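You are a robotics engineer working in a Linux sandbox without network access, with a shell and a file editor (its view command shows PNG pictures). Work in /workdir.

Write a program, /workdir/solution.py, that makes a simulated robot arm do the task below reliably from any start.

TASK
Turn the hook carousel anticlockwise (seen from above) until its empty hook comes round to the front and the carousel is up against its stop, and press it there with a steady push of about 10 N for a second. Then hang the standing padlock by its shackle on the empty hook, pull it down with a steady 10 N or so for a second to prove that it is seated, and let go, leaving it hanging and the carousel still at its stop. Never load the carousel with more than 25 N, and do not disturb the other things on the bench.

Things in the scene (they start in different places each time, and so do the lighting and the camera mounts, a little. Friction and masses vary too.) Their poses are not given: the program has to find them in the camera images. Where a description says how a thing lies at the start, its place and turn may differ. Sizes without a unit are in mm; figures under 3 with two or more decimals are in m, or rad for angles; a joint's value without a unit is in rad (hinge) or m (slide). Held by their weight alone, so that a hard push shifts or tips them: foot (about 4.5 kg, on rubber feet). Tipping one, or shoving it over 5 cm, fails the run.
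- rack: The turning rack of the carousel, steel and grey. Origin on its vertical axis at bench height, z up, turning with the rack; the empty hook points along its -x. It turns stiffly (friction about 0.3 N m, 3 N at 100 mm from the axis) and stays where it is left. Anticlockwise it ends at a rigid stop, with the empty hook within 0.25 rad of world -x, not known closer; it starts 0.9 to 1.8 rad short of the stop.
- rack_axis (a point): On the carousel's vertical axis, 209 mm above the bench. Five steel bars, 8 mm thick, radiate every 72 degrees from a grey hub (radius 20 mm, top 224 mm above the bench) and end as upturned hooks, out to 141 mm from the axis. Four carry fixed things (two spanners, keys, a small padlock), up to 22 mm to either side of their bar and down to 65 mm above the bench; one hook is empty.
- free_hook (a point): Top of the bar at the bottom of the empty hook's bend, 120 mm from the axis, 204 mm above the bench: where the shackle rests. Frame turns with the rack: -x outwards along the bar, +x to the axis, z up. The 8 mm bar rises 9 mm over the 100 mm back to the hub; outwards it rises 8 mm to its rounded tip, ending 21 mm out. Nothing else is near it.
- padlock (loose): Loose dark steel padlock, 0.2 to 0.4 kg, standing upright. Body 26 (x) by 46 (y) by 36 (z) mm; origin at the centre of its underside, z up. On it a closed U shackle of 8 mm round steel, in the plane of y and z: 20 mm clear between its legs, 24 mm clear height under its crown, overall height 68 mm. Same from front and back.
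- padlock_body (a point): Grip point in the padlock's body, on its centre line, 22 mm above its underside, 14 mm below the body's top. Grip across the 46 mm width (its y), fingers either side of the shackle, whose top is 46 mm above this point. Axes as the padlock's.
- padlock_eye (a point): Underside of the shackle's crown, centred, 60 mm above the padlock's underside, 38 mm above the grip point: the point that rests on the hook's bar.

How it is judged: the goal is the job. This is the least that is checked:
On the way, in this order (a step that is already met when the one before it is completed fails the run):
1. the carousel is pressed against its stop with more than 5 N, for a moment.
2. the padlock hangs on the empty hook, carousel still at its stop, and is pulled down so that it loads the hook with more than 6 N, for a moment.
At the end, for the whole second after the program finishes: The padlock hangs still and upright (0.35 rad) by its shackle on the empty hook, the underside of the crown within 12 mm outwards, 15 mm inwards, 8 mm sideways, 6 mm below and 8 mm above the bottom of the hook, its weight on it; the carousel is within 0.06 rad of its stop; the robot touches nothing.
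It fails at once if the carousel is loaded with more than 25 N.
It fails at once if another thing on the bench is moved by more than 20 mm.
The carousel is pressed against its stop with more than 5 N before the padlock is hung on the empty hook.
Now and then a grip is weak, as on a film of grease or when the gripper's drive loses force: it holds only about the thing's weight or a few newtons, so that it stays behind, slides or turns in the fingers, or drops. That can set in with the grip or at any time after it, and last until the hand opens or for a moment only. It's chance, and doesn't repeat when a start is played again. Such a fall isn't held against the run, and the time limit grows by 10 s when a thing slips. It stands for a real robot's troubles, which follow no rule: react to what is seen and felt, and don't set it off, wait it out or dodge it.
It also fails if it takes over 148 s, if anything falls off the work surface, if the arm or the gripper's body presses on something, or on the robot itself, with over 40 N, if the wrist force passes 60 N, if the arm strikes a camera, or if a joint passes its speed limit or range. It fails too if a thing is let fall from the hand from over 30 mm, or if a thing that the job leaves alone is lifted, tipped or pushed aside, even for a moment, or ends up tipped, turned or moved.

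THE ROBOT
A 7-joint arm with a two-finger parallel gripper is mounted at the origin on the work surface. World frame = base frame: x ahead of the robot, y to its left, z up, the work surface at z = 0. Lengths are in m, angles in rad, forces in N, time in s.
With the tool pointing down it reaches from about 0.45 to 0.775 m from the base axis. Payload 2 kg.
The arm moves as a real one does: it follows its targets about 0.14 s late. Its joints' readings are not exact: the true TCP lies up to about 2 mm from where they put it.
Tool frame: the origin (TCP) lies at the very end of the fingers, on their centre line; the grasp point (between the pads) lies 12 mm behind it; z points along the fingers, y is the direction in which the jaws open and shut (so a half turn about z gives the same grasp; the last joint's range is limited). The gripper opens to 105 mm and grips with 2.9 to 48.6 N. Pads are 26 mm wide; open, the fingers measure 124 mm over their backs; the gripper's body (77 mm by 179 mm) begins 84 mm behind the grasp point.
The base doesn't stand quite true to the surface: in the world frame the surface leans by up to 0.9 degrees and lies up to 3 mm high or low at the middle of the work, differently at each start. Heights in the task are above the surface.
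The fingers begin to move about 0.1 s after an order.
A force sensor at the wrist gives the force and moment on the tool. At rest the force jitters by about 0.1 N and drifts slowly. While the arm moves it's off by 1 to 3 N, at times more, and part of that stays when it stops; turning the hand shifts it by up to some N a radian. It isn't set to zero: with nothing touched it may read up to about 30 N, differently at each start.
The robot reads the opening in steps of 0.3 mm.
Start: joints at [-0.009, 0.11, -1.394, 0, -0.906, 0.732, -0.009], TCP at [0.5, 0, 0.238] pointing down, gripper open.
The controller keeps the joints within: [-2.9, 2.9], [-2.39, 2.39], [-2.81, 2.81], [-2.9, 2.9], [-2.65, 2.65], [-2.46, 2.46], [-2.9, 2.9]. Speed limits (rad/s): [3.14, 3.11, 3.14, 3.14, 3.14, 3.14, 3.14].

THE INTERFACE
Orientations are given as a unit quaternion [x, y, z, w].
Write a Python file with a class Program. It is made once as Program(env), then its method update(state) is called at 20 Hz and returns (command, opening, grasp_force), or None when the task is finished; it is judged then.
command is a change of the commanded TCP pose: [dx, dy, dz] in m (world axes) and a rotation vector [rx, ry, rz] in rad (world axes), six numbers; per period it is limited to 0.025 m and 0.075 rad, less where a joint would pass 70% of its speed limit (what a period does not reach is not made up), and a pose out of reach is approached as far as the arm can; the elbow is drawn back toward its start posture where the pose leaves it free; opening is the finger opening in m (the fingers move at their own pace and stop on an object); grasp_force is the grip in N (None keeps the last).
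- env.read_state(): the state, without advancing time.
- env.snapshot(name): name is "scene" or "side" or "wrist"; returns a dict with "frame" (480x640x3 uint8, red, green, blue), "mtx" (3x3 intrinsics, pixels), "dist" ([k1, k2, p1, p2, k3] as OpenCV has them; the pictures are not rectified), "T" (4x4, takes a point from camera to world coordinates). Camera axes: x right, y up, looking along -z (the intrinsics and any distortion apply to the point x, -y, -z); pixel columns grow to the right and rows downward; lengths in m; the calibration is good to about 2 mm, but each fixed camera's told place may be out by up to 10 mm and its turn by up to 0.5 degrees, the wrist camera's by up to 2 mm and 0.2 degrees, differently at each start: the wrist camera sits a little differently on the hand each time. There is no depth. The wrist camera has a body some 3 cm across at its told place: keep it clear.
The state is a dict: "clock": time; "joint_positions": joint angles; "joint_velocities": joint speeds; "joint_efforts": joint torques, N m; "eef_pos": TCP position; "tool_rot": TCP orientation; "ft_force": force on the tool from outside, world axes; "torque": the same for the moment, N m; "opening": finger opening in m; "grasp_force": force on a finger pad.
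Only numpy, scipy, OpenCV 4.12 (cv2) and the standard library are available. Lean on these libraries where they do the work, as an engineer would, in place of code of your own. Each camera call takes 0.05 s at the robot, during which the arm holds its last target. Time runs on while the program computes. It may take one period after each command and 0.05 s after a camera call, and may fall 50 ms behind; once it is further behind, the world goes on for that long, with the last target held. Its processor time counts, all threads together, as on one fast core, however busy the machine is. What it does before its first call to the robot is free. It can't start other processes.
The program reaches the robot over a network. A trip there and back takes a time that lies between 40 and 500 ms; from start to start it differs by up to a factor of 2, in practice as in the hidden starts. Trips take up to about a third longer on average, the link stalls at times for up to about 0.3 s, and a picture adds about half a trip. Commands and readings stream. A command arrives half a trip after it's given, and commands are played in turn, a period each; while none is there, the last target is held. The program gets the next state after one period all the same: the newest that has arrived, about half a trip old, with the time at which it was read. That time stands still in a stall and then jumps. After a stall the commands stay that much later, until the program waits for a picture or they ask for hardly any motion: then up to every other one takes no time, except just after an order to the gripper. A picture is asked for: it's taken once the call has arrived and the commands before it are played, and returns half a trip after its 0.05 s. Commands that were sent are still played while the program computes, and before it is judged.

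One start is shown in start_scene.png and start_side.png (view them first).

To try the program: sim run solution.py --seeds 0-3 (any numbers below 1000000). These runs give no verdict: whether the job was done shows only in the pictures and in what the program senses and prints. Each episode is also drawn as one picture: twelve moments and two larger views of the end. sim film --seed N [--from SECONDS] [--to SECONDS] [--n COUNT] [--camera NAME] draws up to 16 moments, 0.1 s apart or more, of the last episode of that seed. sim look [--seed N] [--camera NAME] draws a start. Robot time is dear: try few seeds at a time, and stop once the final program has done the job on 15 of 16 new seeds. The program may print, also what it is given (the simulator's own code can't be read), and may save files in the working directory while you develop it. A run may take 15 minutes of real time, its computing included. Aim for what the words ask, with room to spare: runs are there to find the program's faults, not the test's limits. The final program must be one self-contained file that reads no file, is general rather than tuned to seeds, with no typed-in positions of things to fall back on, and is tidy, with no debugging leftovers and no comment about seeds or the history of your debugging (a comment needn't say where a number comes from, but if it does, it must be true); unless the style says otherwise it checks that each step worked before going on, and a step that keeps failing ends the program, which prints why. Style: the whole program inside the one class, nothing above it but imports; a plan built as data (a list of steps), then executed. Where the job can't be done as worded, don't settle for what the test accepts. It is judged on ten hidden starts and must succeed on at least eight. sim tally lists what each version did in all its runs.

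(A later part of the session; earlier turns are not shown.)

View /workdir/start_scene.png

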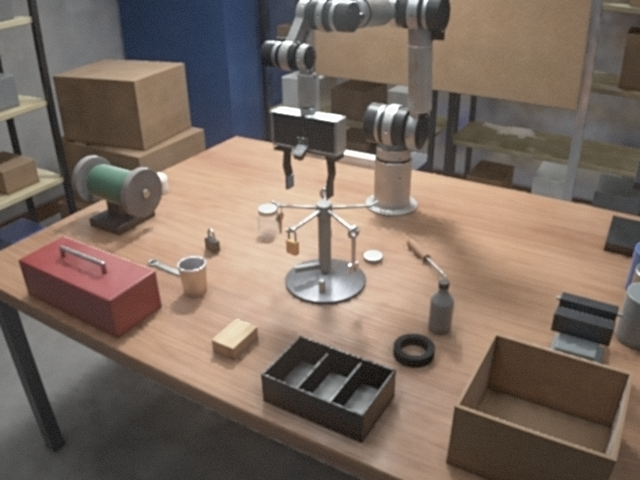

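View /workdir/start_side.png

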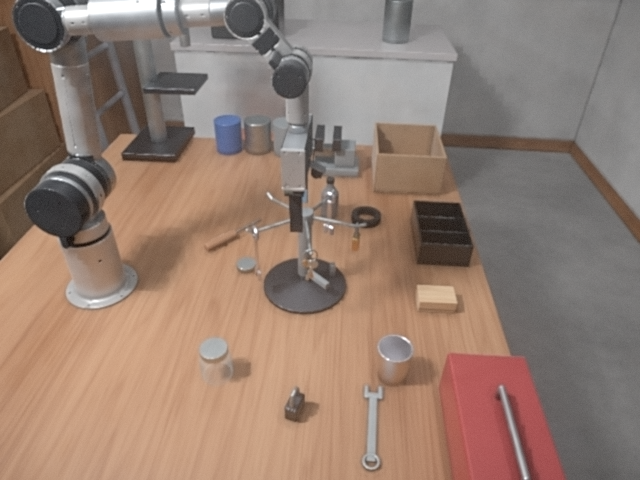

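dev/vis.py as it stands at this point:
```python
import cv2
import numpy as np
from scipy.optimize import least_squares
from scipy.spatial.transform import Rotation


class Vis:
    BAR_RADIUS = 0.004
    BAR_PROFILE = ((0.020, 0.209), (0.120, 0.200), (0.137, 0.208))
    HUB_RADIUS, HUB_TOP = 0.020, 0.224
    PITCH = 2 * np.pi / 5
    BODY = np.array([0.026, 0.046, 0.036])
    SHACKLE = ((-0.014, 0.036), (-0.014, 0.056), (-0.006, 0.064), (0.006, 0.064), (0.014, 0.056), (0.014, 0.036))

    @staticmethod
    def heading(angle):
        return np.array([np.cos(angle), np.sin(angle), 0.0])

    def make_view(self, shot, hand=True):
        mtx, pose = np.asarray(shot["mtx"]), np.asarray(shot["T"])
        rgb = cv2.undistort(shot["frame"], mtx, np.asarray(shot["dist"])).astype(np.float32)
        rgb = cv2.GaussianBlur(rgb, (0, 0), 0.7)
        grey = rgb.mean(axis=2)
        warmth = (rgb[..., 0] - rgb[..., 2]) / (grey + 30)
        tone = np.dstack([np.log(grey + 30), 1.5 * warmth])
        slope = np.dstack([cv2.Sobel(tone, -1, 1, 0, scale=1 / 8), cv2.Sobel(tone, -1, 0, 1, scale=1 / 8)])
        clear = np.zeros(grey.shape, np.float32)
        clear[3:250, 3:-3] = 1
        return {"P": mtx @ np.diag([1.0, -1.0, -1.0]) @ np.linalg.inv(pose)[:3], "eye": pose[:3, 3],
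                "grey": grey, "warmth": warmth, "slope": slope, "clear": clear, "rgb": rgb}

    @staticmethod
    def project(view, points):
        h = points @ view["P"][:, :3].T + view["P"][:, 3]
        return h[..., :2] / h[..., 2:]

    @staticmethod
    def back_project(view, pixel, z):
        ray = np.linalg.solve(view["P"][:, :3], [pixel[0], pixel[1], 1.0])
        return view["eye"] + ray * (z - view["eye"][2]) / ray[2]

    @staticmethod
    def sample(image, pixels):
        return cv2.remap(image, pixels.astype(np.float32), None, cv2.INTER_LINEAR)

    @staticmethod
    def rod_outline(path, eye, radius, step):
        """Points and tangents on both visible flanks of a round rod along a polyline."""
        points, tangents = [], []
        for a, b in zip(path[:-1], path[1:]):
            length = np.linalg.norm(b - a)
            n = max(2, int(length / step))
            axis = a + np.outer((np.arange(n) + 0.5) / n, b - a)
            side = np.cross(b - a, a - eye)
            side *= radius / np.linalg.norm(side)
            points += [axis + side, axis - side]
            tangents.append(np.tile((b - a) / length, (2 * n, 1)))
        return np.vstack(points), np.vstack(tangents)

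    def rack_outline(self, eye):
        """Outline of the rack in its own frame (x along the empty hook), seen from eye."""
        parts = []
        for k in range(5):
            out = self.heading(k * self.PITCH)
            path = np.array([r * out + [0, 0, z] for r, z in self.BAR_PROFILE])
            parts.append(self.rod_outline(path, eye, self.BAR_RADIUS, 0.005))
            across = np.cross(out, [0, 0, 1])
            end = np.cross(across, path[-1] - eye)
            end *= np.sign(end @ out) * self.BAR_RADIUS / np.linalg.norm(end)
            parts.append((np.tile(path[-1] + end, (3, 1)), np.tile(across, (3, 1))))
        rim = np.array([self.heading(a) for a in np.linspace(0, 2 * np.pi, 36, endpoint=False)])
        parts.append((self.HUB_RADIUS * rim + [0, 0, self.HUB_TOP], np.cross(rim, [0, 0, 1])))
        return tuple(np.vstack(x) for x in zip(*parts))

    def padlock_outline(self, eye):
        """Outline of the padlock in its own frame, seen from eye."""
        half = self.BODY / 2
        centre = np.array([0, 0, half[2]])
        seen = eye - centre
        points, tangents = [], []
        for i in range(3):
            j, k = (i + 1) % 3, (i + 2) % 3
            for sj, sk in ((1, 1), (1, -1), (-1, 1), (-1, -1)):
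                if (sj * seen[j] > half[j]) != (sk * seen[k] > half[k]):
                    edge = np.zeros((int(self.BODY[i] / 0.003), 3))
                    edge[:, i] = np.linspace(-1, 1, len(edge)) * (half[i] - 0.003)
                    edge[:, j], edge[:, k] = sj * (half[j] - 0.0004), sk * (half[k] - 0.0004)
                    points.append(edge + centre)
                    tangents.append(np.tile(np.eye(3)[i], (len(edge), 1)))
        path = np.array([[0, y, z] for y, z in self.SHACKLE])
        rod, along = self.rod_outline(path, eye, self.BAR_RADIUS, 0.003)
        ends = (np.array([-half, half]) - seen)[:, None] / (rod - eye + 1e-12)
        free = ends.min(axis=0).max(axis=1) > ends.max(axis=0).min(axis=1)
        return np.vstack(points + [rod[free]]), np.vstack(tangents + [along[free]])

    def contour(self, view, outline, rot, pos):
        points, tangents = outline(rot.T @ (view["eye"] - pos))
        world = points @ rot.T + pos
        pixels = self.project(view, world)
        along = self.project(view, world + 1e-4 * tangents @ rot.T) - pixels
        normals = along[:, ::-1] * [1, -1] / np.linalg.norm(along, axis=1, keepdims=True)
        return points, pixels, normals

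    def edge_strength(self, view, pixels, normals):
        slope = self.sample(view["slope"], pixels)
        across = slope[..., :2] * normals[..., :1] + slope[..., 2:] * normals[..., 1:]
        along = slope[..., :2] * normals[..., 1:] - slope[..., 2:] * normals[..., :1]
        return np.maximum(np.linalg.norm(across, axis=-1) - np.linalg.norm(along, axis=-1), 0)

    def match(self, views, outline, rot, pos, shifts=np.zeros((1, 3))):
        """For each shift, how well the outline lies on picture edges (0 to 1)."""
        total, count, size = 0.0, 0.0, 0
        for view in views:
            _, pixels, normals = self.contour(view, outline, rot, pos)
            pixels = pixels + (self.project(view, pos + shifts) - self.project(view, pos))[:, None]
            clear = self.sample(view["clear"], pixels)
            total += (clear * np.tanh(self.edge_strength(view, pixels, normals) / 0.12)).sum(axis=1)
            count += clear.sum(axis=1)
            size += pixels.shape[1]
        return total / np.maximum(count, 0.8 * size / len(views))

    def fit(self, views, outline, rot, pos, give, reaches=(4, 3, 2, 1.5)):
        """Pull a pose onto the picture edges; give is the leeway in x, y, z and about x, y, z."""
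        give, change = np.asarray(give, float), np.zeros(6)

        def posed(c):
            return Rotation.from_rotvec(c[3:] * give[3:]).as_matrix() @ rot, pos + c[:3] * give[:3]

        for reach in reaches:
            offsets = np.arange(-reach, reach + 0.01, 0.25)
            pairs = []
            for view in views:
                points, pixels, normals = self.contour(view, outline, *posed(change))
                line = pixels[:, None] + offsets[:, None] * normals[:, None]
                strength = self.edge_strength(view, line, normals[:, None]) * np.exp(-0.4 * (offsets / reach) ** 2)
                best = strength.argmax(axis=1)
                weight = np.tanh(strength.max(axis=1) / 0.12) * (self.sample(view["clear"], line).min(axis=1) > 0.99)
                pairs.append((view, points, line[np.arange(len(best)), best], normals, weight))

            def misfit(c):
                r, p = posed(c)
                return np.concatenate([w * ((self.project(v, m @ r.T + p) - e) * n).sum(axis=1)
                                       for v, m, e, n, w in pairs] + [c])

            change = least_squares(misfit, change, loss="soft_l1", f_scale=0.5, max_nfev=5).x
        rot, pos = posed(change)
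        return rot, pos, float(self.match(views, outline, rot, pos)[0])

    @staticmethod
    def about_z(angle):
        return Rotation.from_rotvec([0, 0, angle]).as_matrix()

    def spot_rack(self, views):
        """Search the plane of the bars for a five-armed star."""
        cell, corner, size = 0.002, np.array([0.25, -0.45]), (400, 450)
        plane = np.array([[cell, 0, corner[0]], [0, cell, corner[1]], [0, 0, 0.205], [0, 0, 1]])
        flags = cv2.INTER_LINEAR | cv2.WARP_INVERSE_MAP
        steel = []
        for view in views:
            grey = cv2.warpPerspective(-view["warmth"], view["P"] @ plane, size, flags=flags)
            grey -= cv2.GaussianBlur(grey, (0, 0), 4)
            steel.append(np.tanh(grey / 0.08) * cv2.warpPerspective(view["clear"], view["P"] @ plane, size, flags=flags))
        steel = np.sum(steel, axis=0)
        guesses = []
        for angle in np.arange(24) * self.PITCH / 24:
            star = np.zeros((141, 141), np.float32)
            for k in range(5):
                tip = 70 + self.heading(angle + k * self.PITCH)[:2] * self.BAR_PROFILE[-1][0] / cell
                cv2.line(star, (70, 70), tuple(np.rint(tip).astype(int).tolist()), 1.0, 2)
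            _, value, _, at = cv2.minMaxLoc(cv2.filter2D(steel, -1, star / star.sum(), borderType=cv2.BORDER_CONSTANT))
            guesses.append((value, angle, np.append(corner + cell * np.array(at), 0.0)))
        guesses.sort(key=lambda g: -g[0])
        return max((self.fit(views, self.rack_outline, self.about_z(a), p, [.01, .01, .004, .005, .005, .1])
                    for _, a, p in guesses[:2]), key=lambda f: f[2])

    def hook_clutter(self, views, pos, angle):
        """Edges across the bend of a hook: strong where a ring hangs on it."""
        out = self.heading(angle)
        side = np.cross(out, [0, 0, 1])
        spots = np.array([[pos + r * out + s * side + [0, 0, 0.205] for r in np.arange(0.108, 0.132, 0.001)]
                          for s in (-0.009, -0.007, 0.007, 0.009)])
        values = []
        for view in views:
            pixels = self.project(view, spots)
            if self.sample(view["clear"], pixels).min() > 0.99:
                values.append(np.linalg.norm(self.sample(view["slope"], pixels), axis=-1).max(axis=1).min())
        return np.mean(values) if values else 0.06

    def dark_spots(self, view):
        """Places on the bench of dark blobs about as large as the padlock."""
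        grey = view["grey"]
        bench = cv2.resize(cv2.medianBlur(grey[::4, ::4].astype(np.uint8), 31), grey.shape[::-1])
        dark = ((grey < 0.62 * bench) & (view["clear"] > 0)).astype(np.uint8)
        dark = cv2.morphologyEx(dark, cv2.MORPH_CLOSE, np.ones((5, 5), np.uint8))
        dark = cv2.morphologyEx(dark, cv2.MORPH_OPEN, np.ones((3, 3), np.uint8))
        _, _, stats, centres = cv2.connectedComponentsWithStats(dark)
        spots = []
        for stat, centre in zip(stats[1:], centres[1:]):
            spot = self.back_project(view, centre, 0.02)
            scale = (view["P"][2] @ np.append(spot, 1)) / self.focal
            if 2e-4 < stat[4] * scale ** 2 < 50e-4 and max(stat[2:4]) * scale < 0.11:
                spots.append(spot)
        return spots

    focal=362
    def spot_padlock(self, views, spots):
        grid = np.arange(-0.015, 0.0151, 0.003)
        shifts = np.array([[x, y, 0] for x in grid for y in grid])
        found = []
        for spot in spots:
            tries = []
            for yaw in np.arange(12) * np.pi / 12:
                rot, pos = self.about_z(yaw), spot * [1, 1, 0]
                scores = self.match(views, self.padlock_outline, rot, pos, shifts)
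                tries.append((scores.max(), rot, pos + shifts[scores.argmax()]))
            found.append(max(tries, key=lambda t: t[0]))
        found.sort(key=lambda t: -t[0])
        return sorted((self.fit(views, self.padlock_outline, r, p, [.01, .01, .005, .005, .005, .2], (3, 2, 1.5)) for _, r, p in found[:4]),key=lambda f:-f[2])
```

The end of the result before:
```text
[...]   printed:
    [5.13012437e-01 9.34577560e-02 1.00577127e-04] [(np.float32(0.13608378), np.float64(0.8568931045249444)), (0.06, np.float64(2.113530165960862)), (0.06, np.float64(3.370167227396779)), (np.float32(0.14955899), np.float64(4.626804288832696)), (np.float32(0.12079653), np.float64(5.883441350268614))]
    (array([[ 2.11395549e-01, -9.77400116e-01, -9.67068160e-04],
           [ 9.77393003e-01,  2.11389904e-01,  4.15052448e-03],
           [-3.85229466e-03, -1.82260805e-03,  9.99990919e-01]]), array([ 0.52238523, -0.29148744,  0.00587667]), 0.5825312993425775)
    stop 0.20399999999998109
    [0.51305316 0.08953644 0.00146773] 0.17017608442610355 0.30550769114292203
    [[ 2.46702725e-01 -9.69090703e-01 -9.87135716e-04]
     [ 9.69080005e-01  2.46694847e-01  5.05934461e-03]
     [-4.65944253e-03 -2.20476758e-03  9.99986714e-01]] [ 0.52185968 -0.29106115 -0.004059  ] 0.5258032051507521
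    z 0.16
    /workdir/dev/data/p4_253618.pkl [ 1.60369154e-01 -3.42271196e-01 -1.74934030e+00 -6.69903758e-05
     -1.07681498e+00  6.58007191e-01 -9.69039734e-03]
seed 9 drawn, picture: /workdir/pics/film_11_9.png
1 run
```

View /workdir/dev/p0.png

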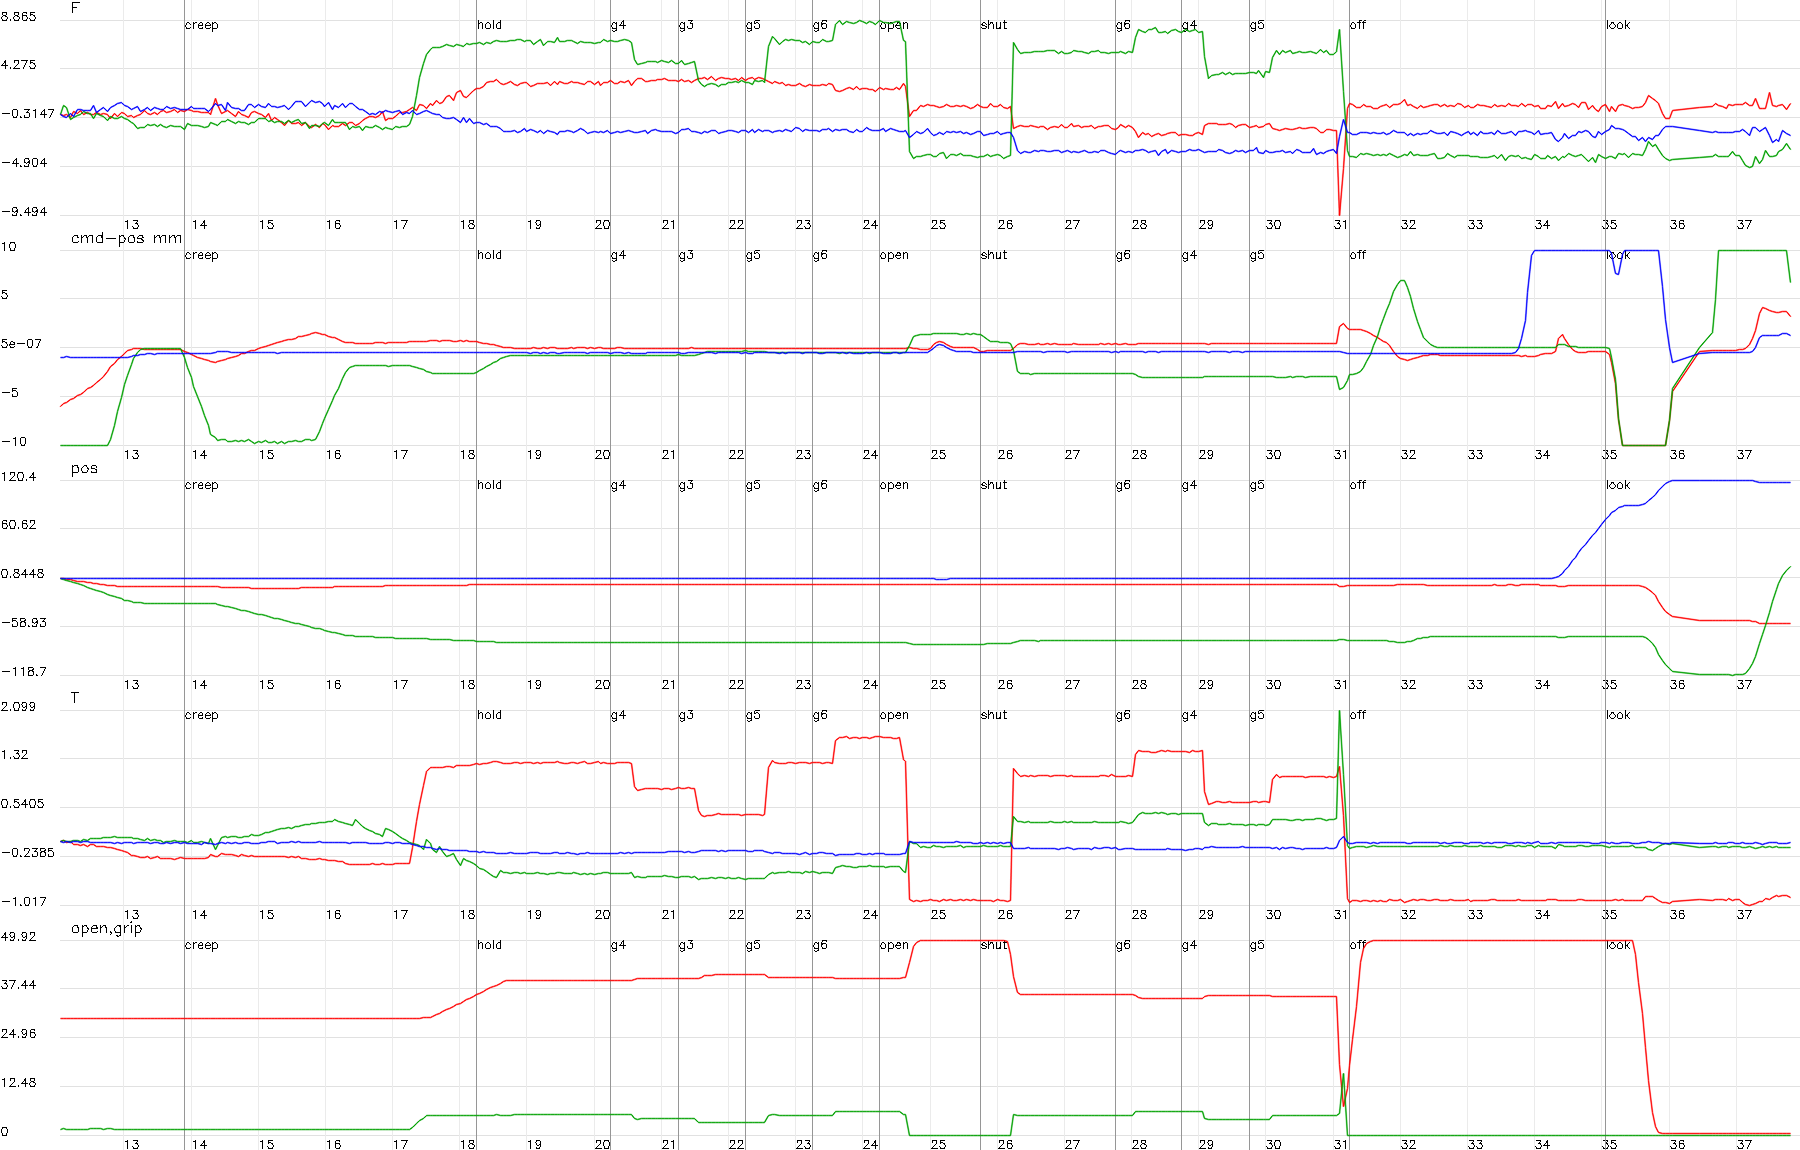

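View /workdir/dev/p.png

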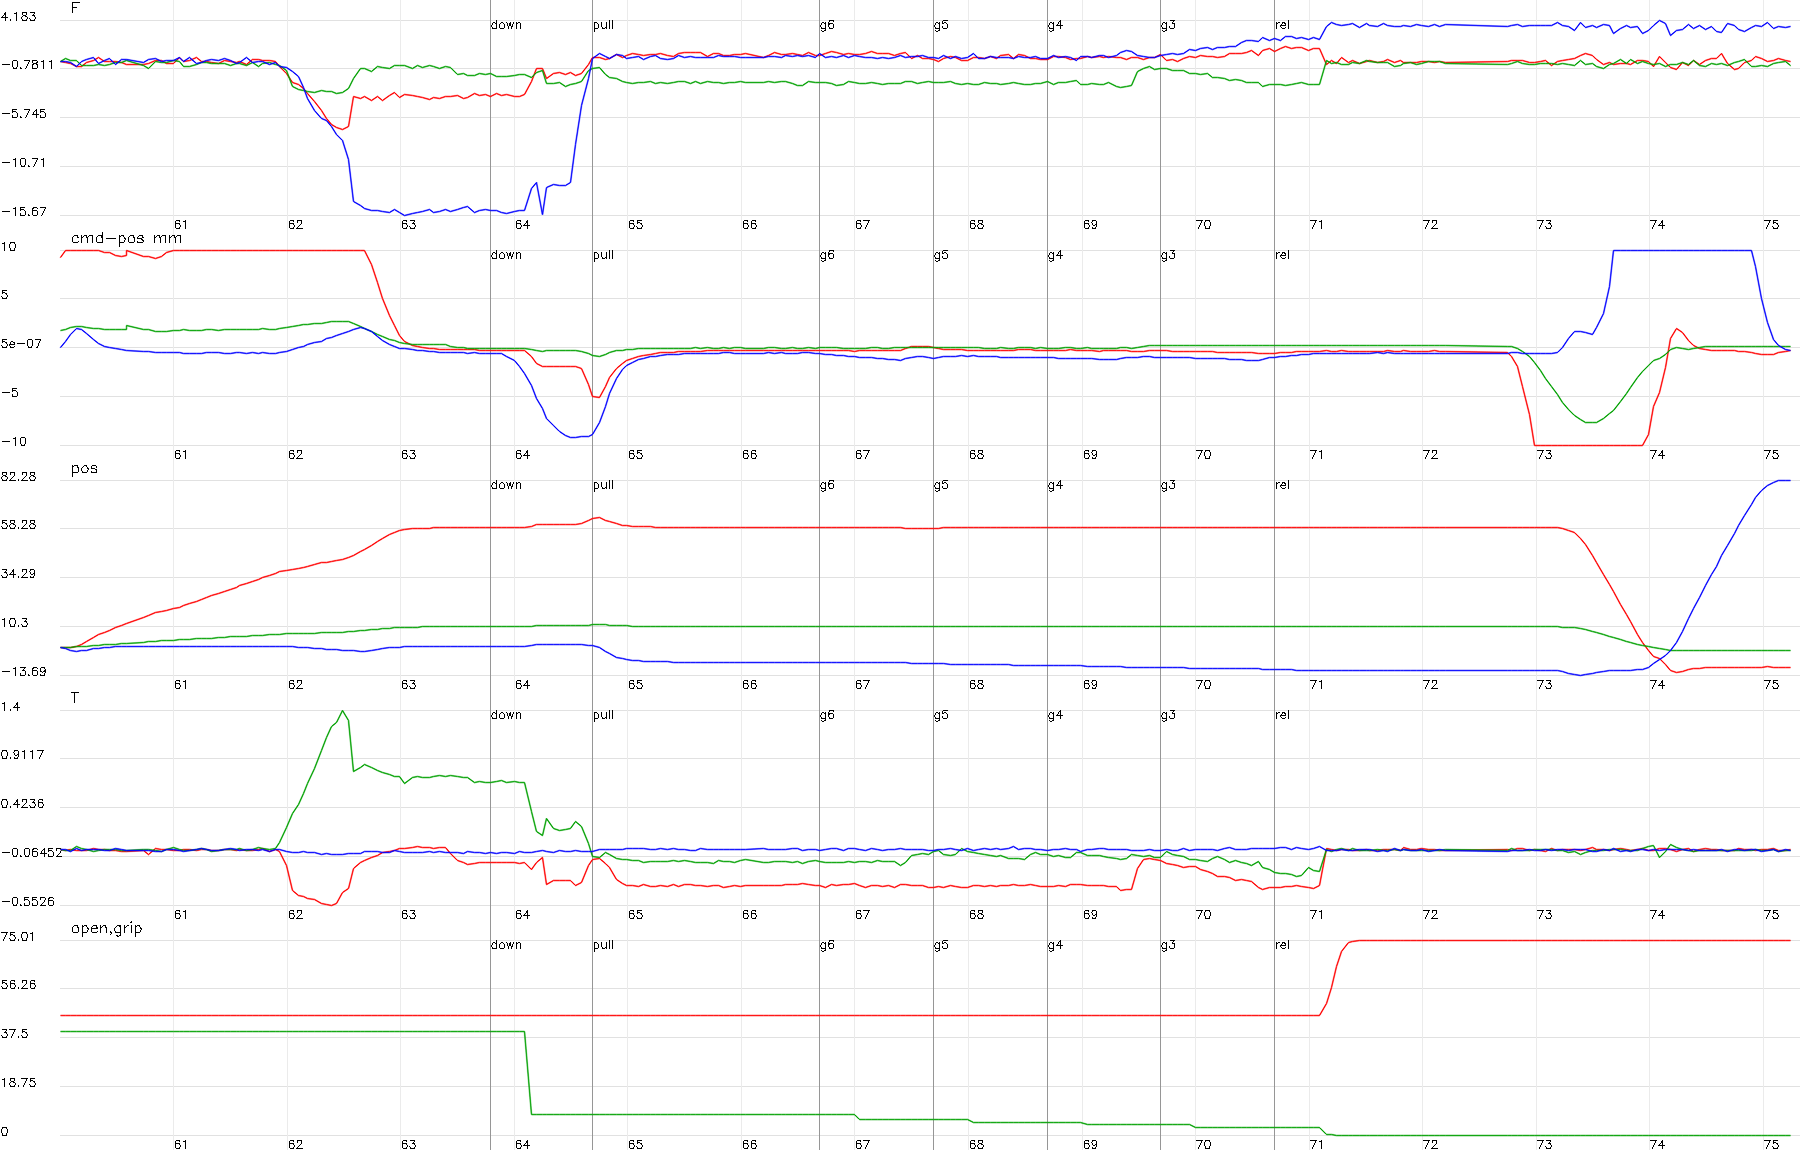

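```bash
cd /workdir/dev; cat > t2.py <<'E'
import pickle,glob,time
from vis import *
np.set_printoptions(precision=4,suppress=True,linewidth=160)
V=Vis()
def crop(v,o,r,p,cen,h,S=480):
    c=np.rint(V.project(v,cen)).astype(int); k=S/(2*h)
    M=np.array([[k,0,-(c[0]-h)*k],[0,k,-(c[1]-h)*k]])
    im=cv2.warpAffine(v['rgb'][...,::-1].astype(np.uint8).copy(),M,(S,S),flags=cv2.INTER_CUBIC)
    for q in V.contour(v,o,r,p)[1]: cv2.circle(im,tuple(np.rint(M@[*q,1]).astype(int).tolist()),1,(0,255,0),-1)
    return im
if __name__=='__main__':
  rows=[]
  for f in ('data/p3_253618.pkl','data/p4_253618.pkl'):
    sh,_=pickle.load(open(f,'rb')); o=5 if 'p3' in f else 3
    vs=[V.make_view(d) for n,d,s in sh[o:o+4]]
    r,c,s=V.fit(vs[:2],V.rack_outline,V.about_z(np.pi+.16),np.array([.513,.093,0]),[.01,.01,.004,.005,.005,.1],(8,5,3,2,1.5)); print(c,s,Rotation.from_matrix(r).as_euler('ZYX'))
    print(V.spot_rack(vs[:2]))
    R,p,s=V.fit(vs[2:],V.padlock_outline,V.about_z(1.33),np.array([.522,-.2915,.005]),[.01,.01,.01,.005,.005,.2],(6,4,3,2,1.5)); print(p,s)
    rows.append(np.hstack([crop(v,V.rack_outline,r,c,c+[-.04,0,.21],120) for v in vs[:2]]+[crop(v,V.padlock_outline,R,p,p+[0,0,.03],35) for v in vs[2:]]))
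  rows.append(np.hstack([cv2.resize(d['frame'][...,::-1],(640,480)) for n,d,s in sh[-3:]]))
  cv2.imwrite('m.png',np.vstack(rows))
E
python3 t2.py
```

View /workdir/dev/m.png

```text
[ 0.5129  0.0912 -0.0024] 0.5098264569776331 [-2.9989 -0.0019  0.0039]
(array([[ 0.7174, -0.6966,  0.0013],
       [ 0.6966,  0.7174,  0.0031],
       [-0.0031, -0.0013,  1.    ]]), array([ 0.513 ,  0.0914, -0.002 ]), 0.5107147692653384)
[ 0.5219 -0.2909 -0.004 ] 0.5380263316245086
[0.513  0.0895 0.0014] 0.3065060546111805 [-2.9719 -0.0009 -0.0002]
(array([[ 0.6695, -0.7428, -0.0003],
       [ 0.7425,  0.6692,  0.0283],
       [-0.0208, -0.0191,  0.9996]]), array([ 0.513 ,  0.0805, -0.0021]), 0.48526026563677965)
[ 0.5219 -0.2909 -0.0043] 0.5251311033114395
```

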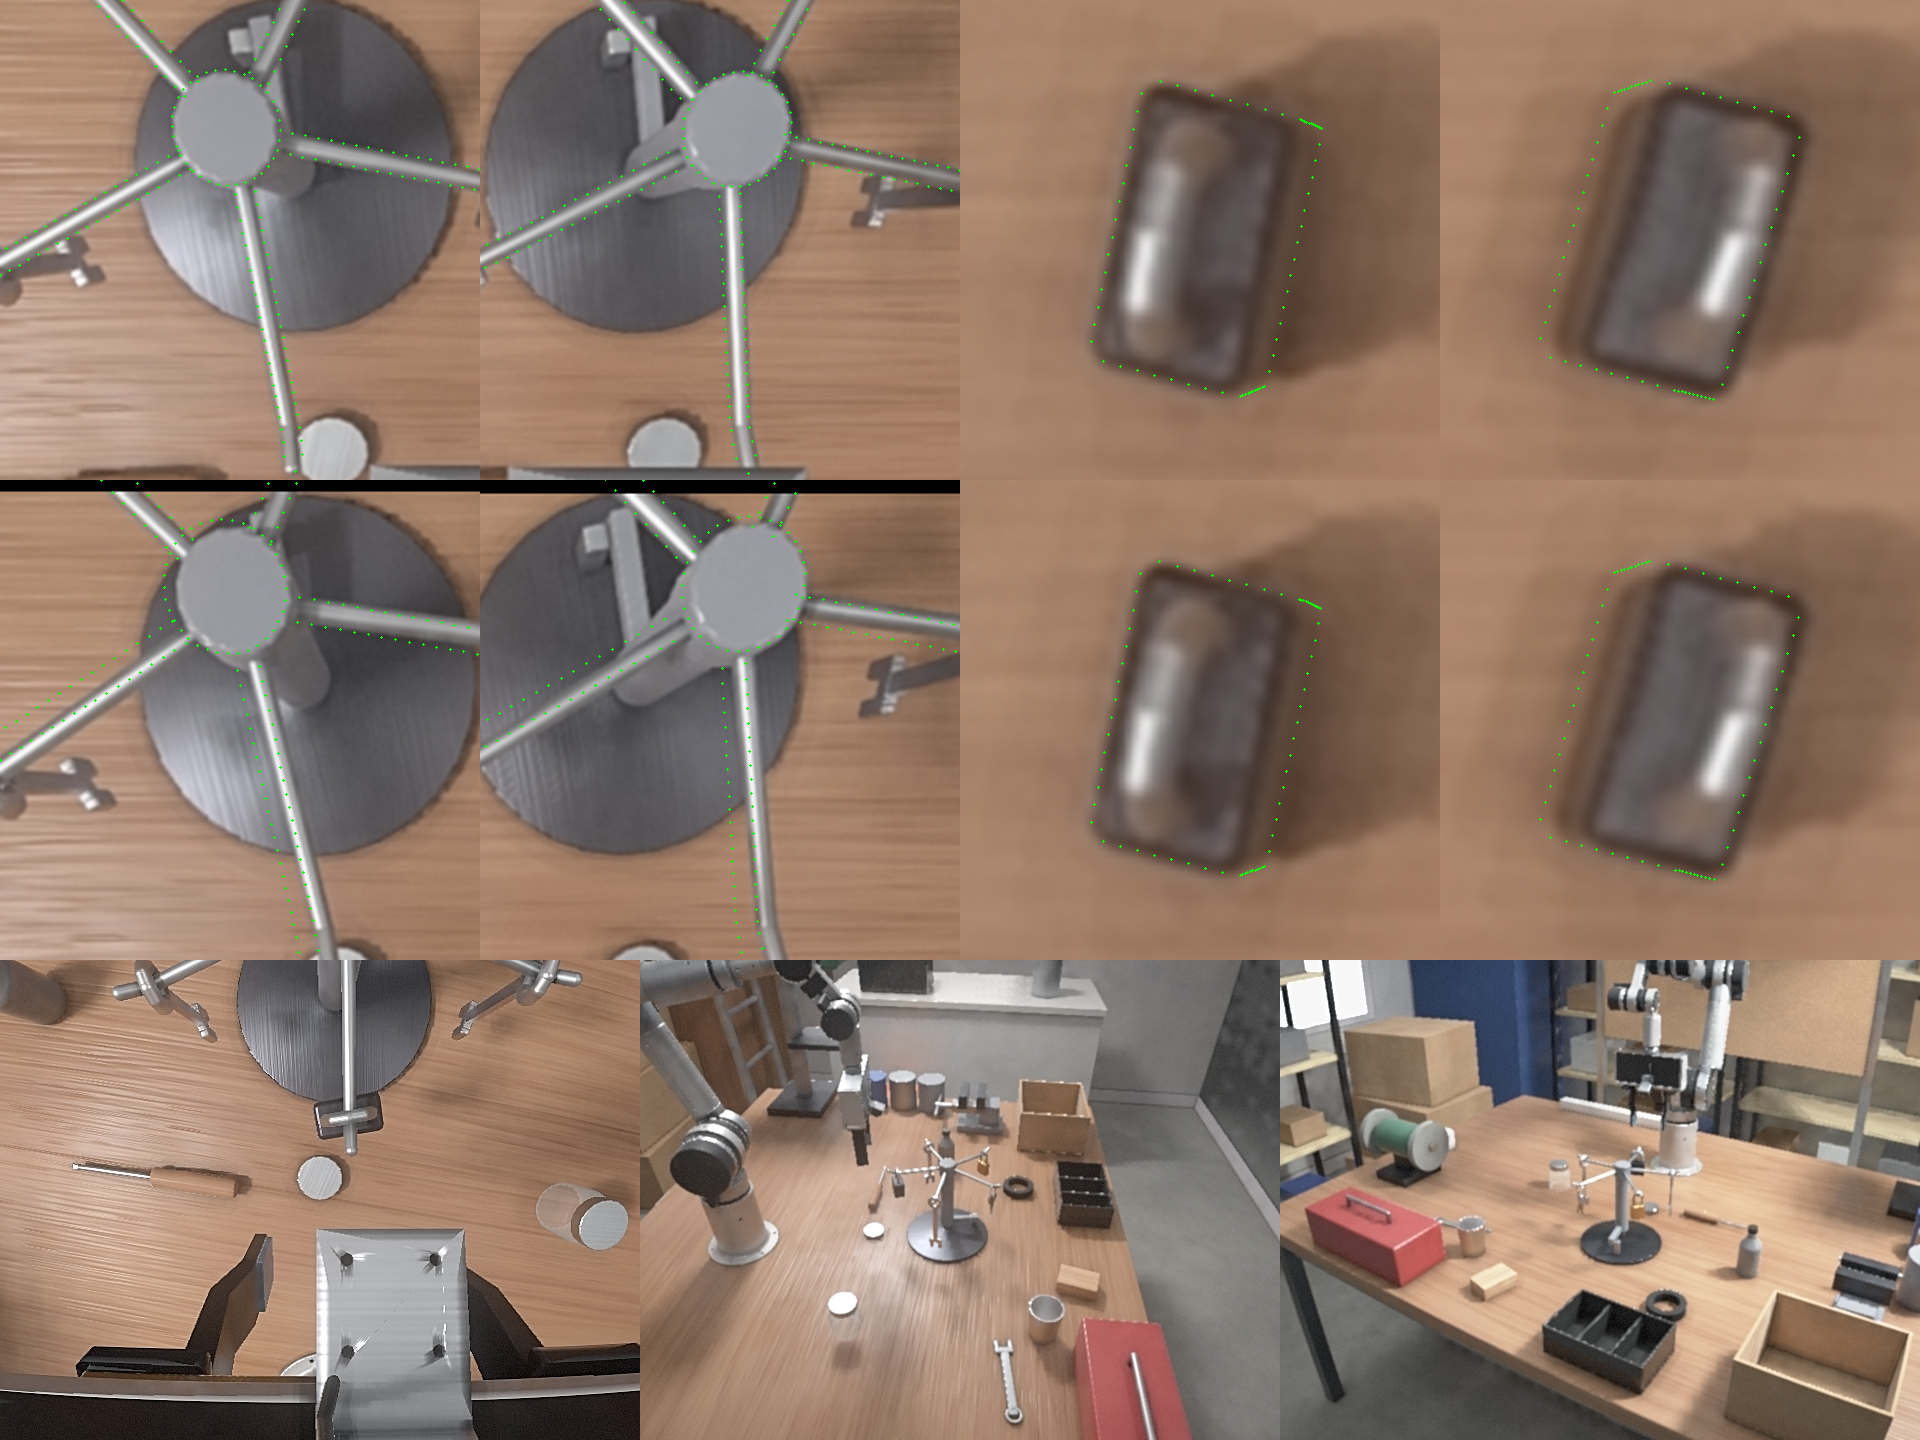

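```bash
cd /workdir/dev; python3 - <<'E'
s=open('vis.py').read()
def rep(a,b,new):
    global s
    i=s.index(a); j=s.index(b); s=s[:i]+new+s[j:]
rep("    def make_view","    @staticmethod\n    def project",'''    BEVEL = 0.002
    def make_view(self, shot, hand=True):
        mtx, pose = np.asarray(shot["mtx"]), np.asarray(shot["T"])
        rgb = cv2.undistort(shot["frame"], mtx, np.asarray(shot["dist"])).astype(np.float32)
        rgb = cv2.GaussianBlur(rgb, (0, 0), 0.7)
        grey = cv2.cvtColor(rgb, cv2.COLOR_RGB2GRAY)
        wood = rgb[..., 0] - self.K * rgb[..., 2]
        wood /= np.median(wood[:250:4, ::4])
        slope = np.dstack([cv2.Sobel(wood, -1, 1, 0, scale=1 / 8), cv2.Sobel(wood, -1, 0, 1, scale=1 / 8)])
        clear = np.zeros(grey.shape, np.float32)
        clear[3:375, 3:-3] = 1
        clear[250:, 290:485] = 0
        return {"P": mtx @ np.diag([1.0, -1.0, -1.0]) @ np.linalg.inv(pose)[:3], "eye": pose[:3, 3],
                "grey": grey, "wood": wood, "slope": slope, "clear": clear, "rgb": rgb}
    K=0.7
''')
s=s.replace("tangents.append(np.tile((b - a) / length, (2 * n, 1)))","tangents += [np.tile(b - a, (n, 1)), np.tile(a - b, (n, 1))]")
rep("            across = np.cross(out","        return tuple(np.vstack",'''            end = np.cross(np.cross(out, [0, 0, 1]), path[-1] - eye)
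            end *= np.sign(end @ out) * self.BAR_RADIUS / np.linalg.norm(end)
            parts.append((np.tile(path[-1] + end, (3, 1)), np.tile(np.cross(path[-1] - eye, end), (3, 1))))
''')
rep("        half = self.BODY / 2","        path = np.array([[0, y, z]",'''        half = self.BODY / 2
        core = half - self.BEVEL
        centre = np.array([0, 0, half[2]])
        seen = eye - centre
        points, tangents = [], []
        for i in range(3):
            j, k = (i + 1) % 3, (i + 2) % 3
            for sj, sk in ((1, 1), (1, -1), (-1, 1), (-1, -1)):
                if (sj * seen[j] > core[j]) != (sk * seen[k] > core[k]):
                    edge = np.zeros((2, 3))
                    edge[:, i], edge[:, j], edge[:, k] = (-core[i], core[i]), sj * core[j], sk * core[k]
                    rod, along = self.rod_outline(edge + centre, eye, self.BEVEL, 0.003)
                    outer = (rod - centre - edge[0]) @ edge.mean(axis=0) > 0
                    points.append(rod[outer])
                    tangents.append(along[outer])
''')
s=s.replace("along[:, ::-1] * [1, -1]","along[:, ::-1] * [1, -1]")
rep("        across = slope[..., :2]","    def match",'''        across = slope[..., 0] * normals[..., 0] + slope[..., 1] * normals[..., 1]
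        along = slope[..., 0] * normals[..., 1] - slope[..., 1] * normals[..., 0]
        return np.maximum(across - np.abs(along), 0)

''')
s=s.replace('-view["warmth"]','-view["wood"]').replace("grey / 0.08","grey / 0.15").replace("/ 0.12","/ 0.1")
open('vis.py','w').write(s)
E
cat > t3.py <<'E'
from t2 import *
import itertools
cv2.setNumThreads(1)
def zs(a,b,p):
    out=[]
    for z in np.arange(-.012,.0121,.0005):
        pl=np.array([[.001,0,p[0]-.08],[0,.001,p[1]-.08],[0,0,z],[0,0,1]]); W=[];M=1
        for v in (a,b):
            w=cv2.warpPerspective(np.log(v['grey']+10),v['P']@pl,(160,160),flags=cv2.INTER_LINEAR|cv2.WARP_INVERSE_MAP)
            M=M*cv2.warpPerspective(v['clear'],v['P']@pl,(160,160),flags=cv2.INTER_LINEAR|cv2.WARP_INVERSE_MAP)
            W.append(np.tanh((cv2.GaussianBlur(w,(0,0),1)-cv2.GaussianBlur(w,(0,0),4))/.015))
        M[30:130,30:130]=0
        out.append(((W[0]*W[1]*M).sum()/np.sqrt((W[0]**2*M).sum()*(W[1]**2*M).sum()+1e-9),z))
    return np.round(max(out),4)
G=[.01,.01,.01,.005,.005,.2]
rows=[]
for f,idx,p0,y0 in (('data/p3_253618.pkl',[0,1,5,6,7,8],[.522,-.2915,0],1.33),('data/p1_17992185781.pkl',[3,4,5],[.5437,.4245,0],None),('data/p1_17992185785.pkl',[3,4,5],[.505,.423,.004],None)):
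    sh,_=pickle.load(open(f,'rb')); vs=[V.make_view(sh[i][1]) for i in idx]; p0=np.array(p0)
    R0,p0,s=V.spot_padlock(vs,[p0])[0]; print(f,p0,s)
    for i,j in itertools.combinations(range(len(vs)),2):
        R,p,s=V.fit([vs[i],vs[j]],V.padlock_outline,R0,p0,G); print(i,j,(vs[i]['eye']-vs[j]['eye']).round(2),p,round(s,2),zs(vs[i],vs[j],p0))
    rows+= [crop(v,V.padlock_outline,R0,p0,p0+[0,0,.03],35) for v in vs]
sh,_=pickle.load(open('data/p3_253618.pkl','rb'))
for idx in ([0,1],[5,6]):
    vs=[V.make_view(sh[i][1]) for i in idx]; t=time.process_time(); r,c,s=V.spot_rack(vs); print(c,s,Rotation.from_matrix(r).as_euler('ZYX'),time.process_time()-t)
    rows+=[crop(v,V.rack_outline,r,c,c+[-.04,0,.21],120) for v in vs]
cv2.imwrite('m.png',np.vstack([np.hstack(rows[i*4:i*4+4]) for i in range(4)]))
E
python3 t3.py
```

View /workdir/dev/m.png

```text
data/p3_253618.pkl [ 0.5218 -0.2923  0.0031] 0.5518354952829783
0 1 [-0.  -0.3  0. ] [ 0.5223 -0.2926  0.0038] 0.56 [0.6113 0.0115]
0 2 [ 0.08 -0.17  0.1 ] [ 0.5218 -0.2931  0.0021] 0.54 [0.8343 0.0065]
0 3 [ 0.08 -0.31  0.1 ] [ 0.5216 -0.2925  0.0024] 0.57 [0.5766 0.0085]
0 4 [0.04 0.22 0.16] [ 0.5217 -0.2921  0.0025] 0.54 [ 0.8731 -0.001 ]
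0 5 [0.04 0.06 0.16] [ 0.5215 -0.2934 -0.0038] 0.6 [0.9054 0.003 ]
1 2 [0.08 0.12 0.1 ] [ 0.5225 -0.2977 -0.0037] 0.56 [ 0.6716 -0.001 ]
1 3 [ 0.08 -0.01  0.1 ] [ 0.5217 -0.3057 -0.0127] 0.6 [0.6198 0.001 ]
1 4 [0.04 0.52 0.16] [ 0.5222 -0.2924  0.0038] 0.54 [ 0.5874 -0.009 ]
1 5 [0.04 0.36 0.16] [ 0.5219 -0.2917  0.0043] 0.58 [ 0.6025 -0.009 ]
2 3 [ 0.   -0.14 -0.  ] [ 0.5232 -0.3023 -0.0115] 0.57 [ 0.6658 -0.012 ]
2 4 [-0.04  0.39  0.06] [ 0.5218 -0.2924  0.0031] 0.52 [0.8543 0.0115]
2 5 [-0.04  0.24  0.06] [ 0.5216 -0.292   0.0031] 0.56 [0.8625 0.009 ]
3 4 [-0.04  0.53  0.06] [ 0.5217 -0.2898 -0.009 ] 0.57 [0.4584 0.012 ]
3 5 [-0.04  0.37  0.06] [ 0.5215 -0.2937 -0.0064] 0.68 [0.5496 0.009 ]
4 5 [ 0.   -0.16  0.  ] [ 0.5216 -0.2919  0.0006] 0.6 [0.9095 0.0095]
data/p1_17992185781.pkl [ 0.5436  0.4249 -0.0034] 0.6256799559144175
0 1 [-0.08  0.    0.  ] [ 0.5429  0.4268 -0.0056] 0.64 [0.803 0.001]
0 2 [-0.05 -0.28  0.03] [ 0.5439  0.4247 -0.0035] 0.63 [ 0.7549 -0.01  ]
1 2 [ 0.03 -0.28  0.03] [ 0.5434  0.4256 -0.0042] 0.61 [0.6379 0.012 ]
data/p1_17992185785.pkl [0.5055 0.4242 0.0036] 0.6129306109878195
0 1 [-0.08  0.    0.  ] [0.5048 0.4271 0.0006] 0.64 [0.722  0.0085]
0 2 [-0.05 -0.28  0.03] [0.5058 0.4238 0.0036] 0.6 [ 0.3789 -0.012 ]
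1 2 [ 0.03 -0.28  0.03] [0.5056 0.4238 0.0041] 0.61 [0.2996 0.012 ]
[0.5122 0.0906 0.0005] 0.37757861015610295 [ 0.8695  0.006  -0.0014] 1.2519297589999994
[0.5123 0.0917 0.001 ] 0.3786873665301985 [0.7704 0.0031 0.001 ] 1.0690177340000009
```

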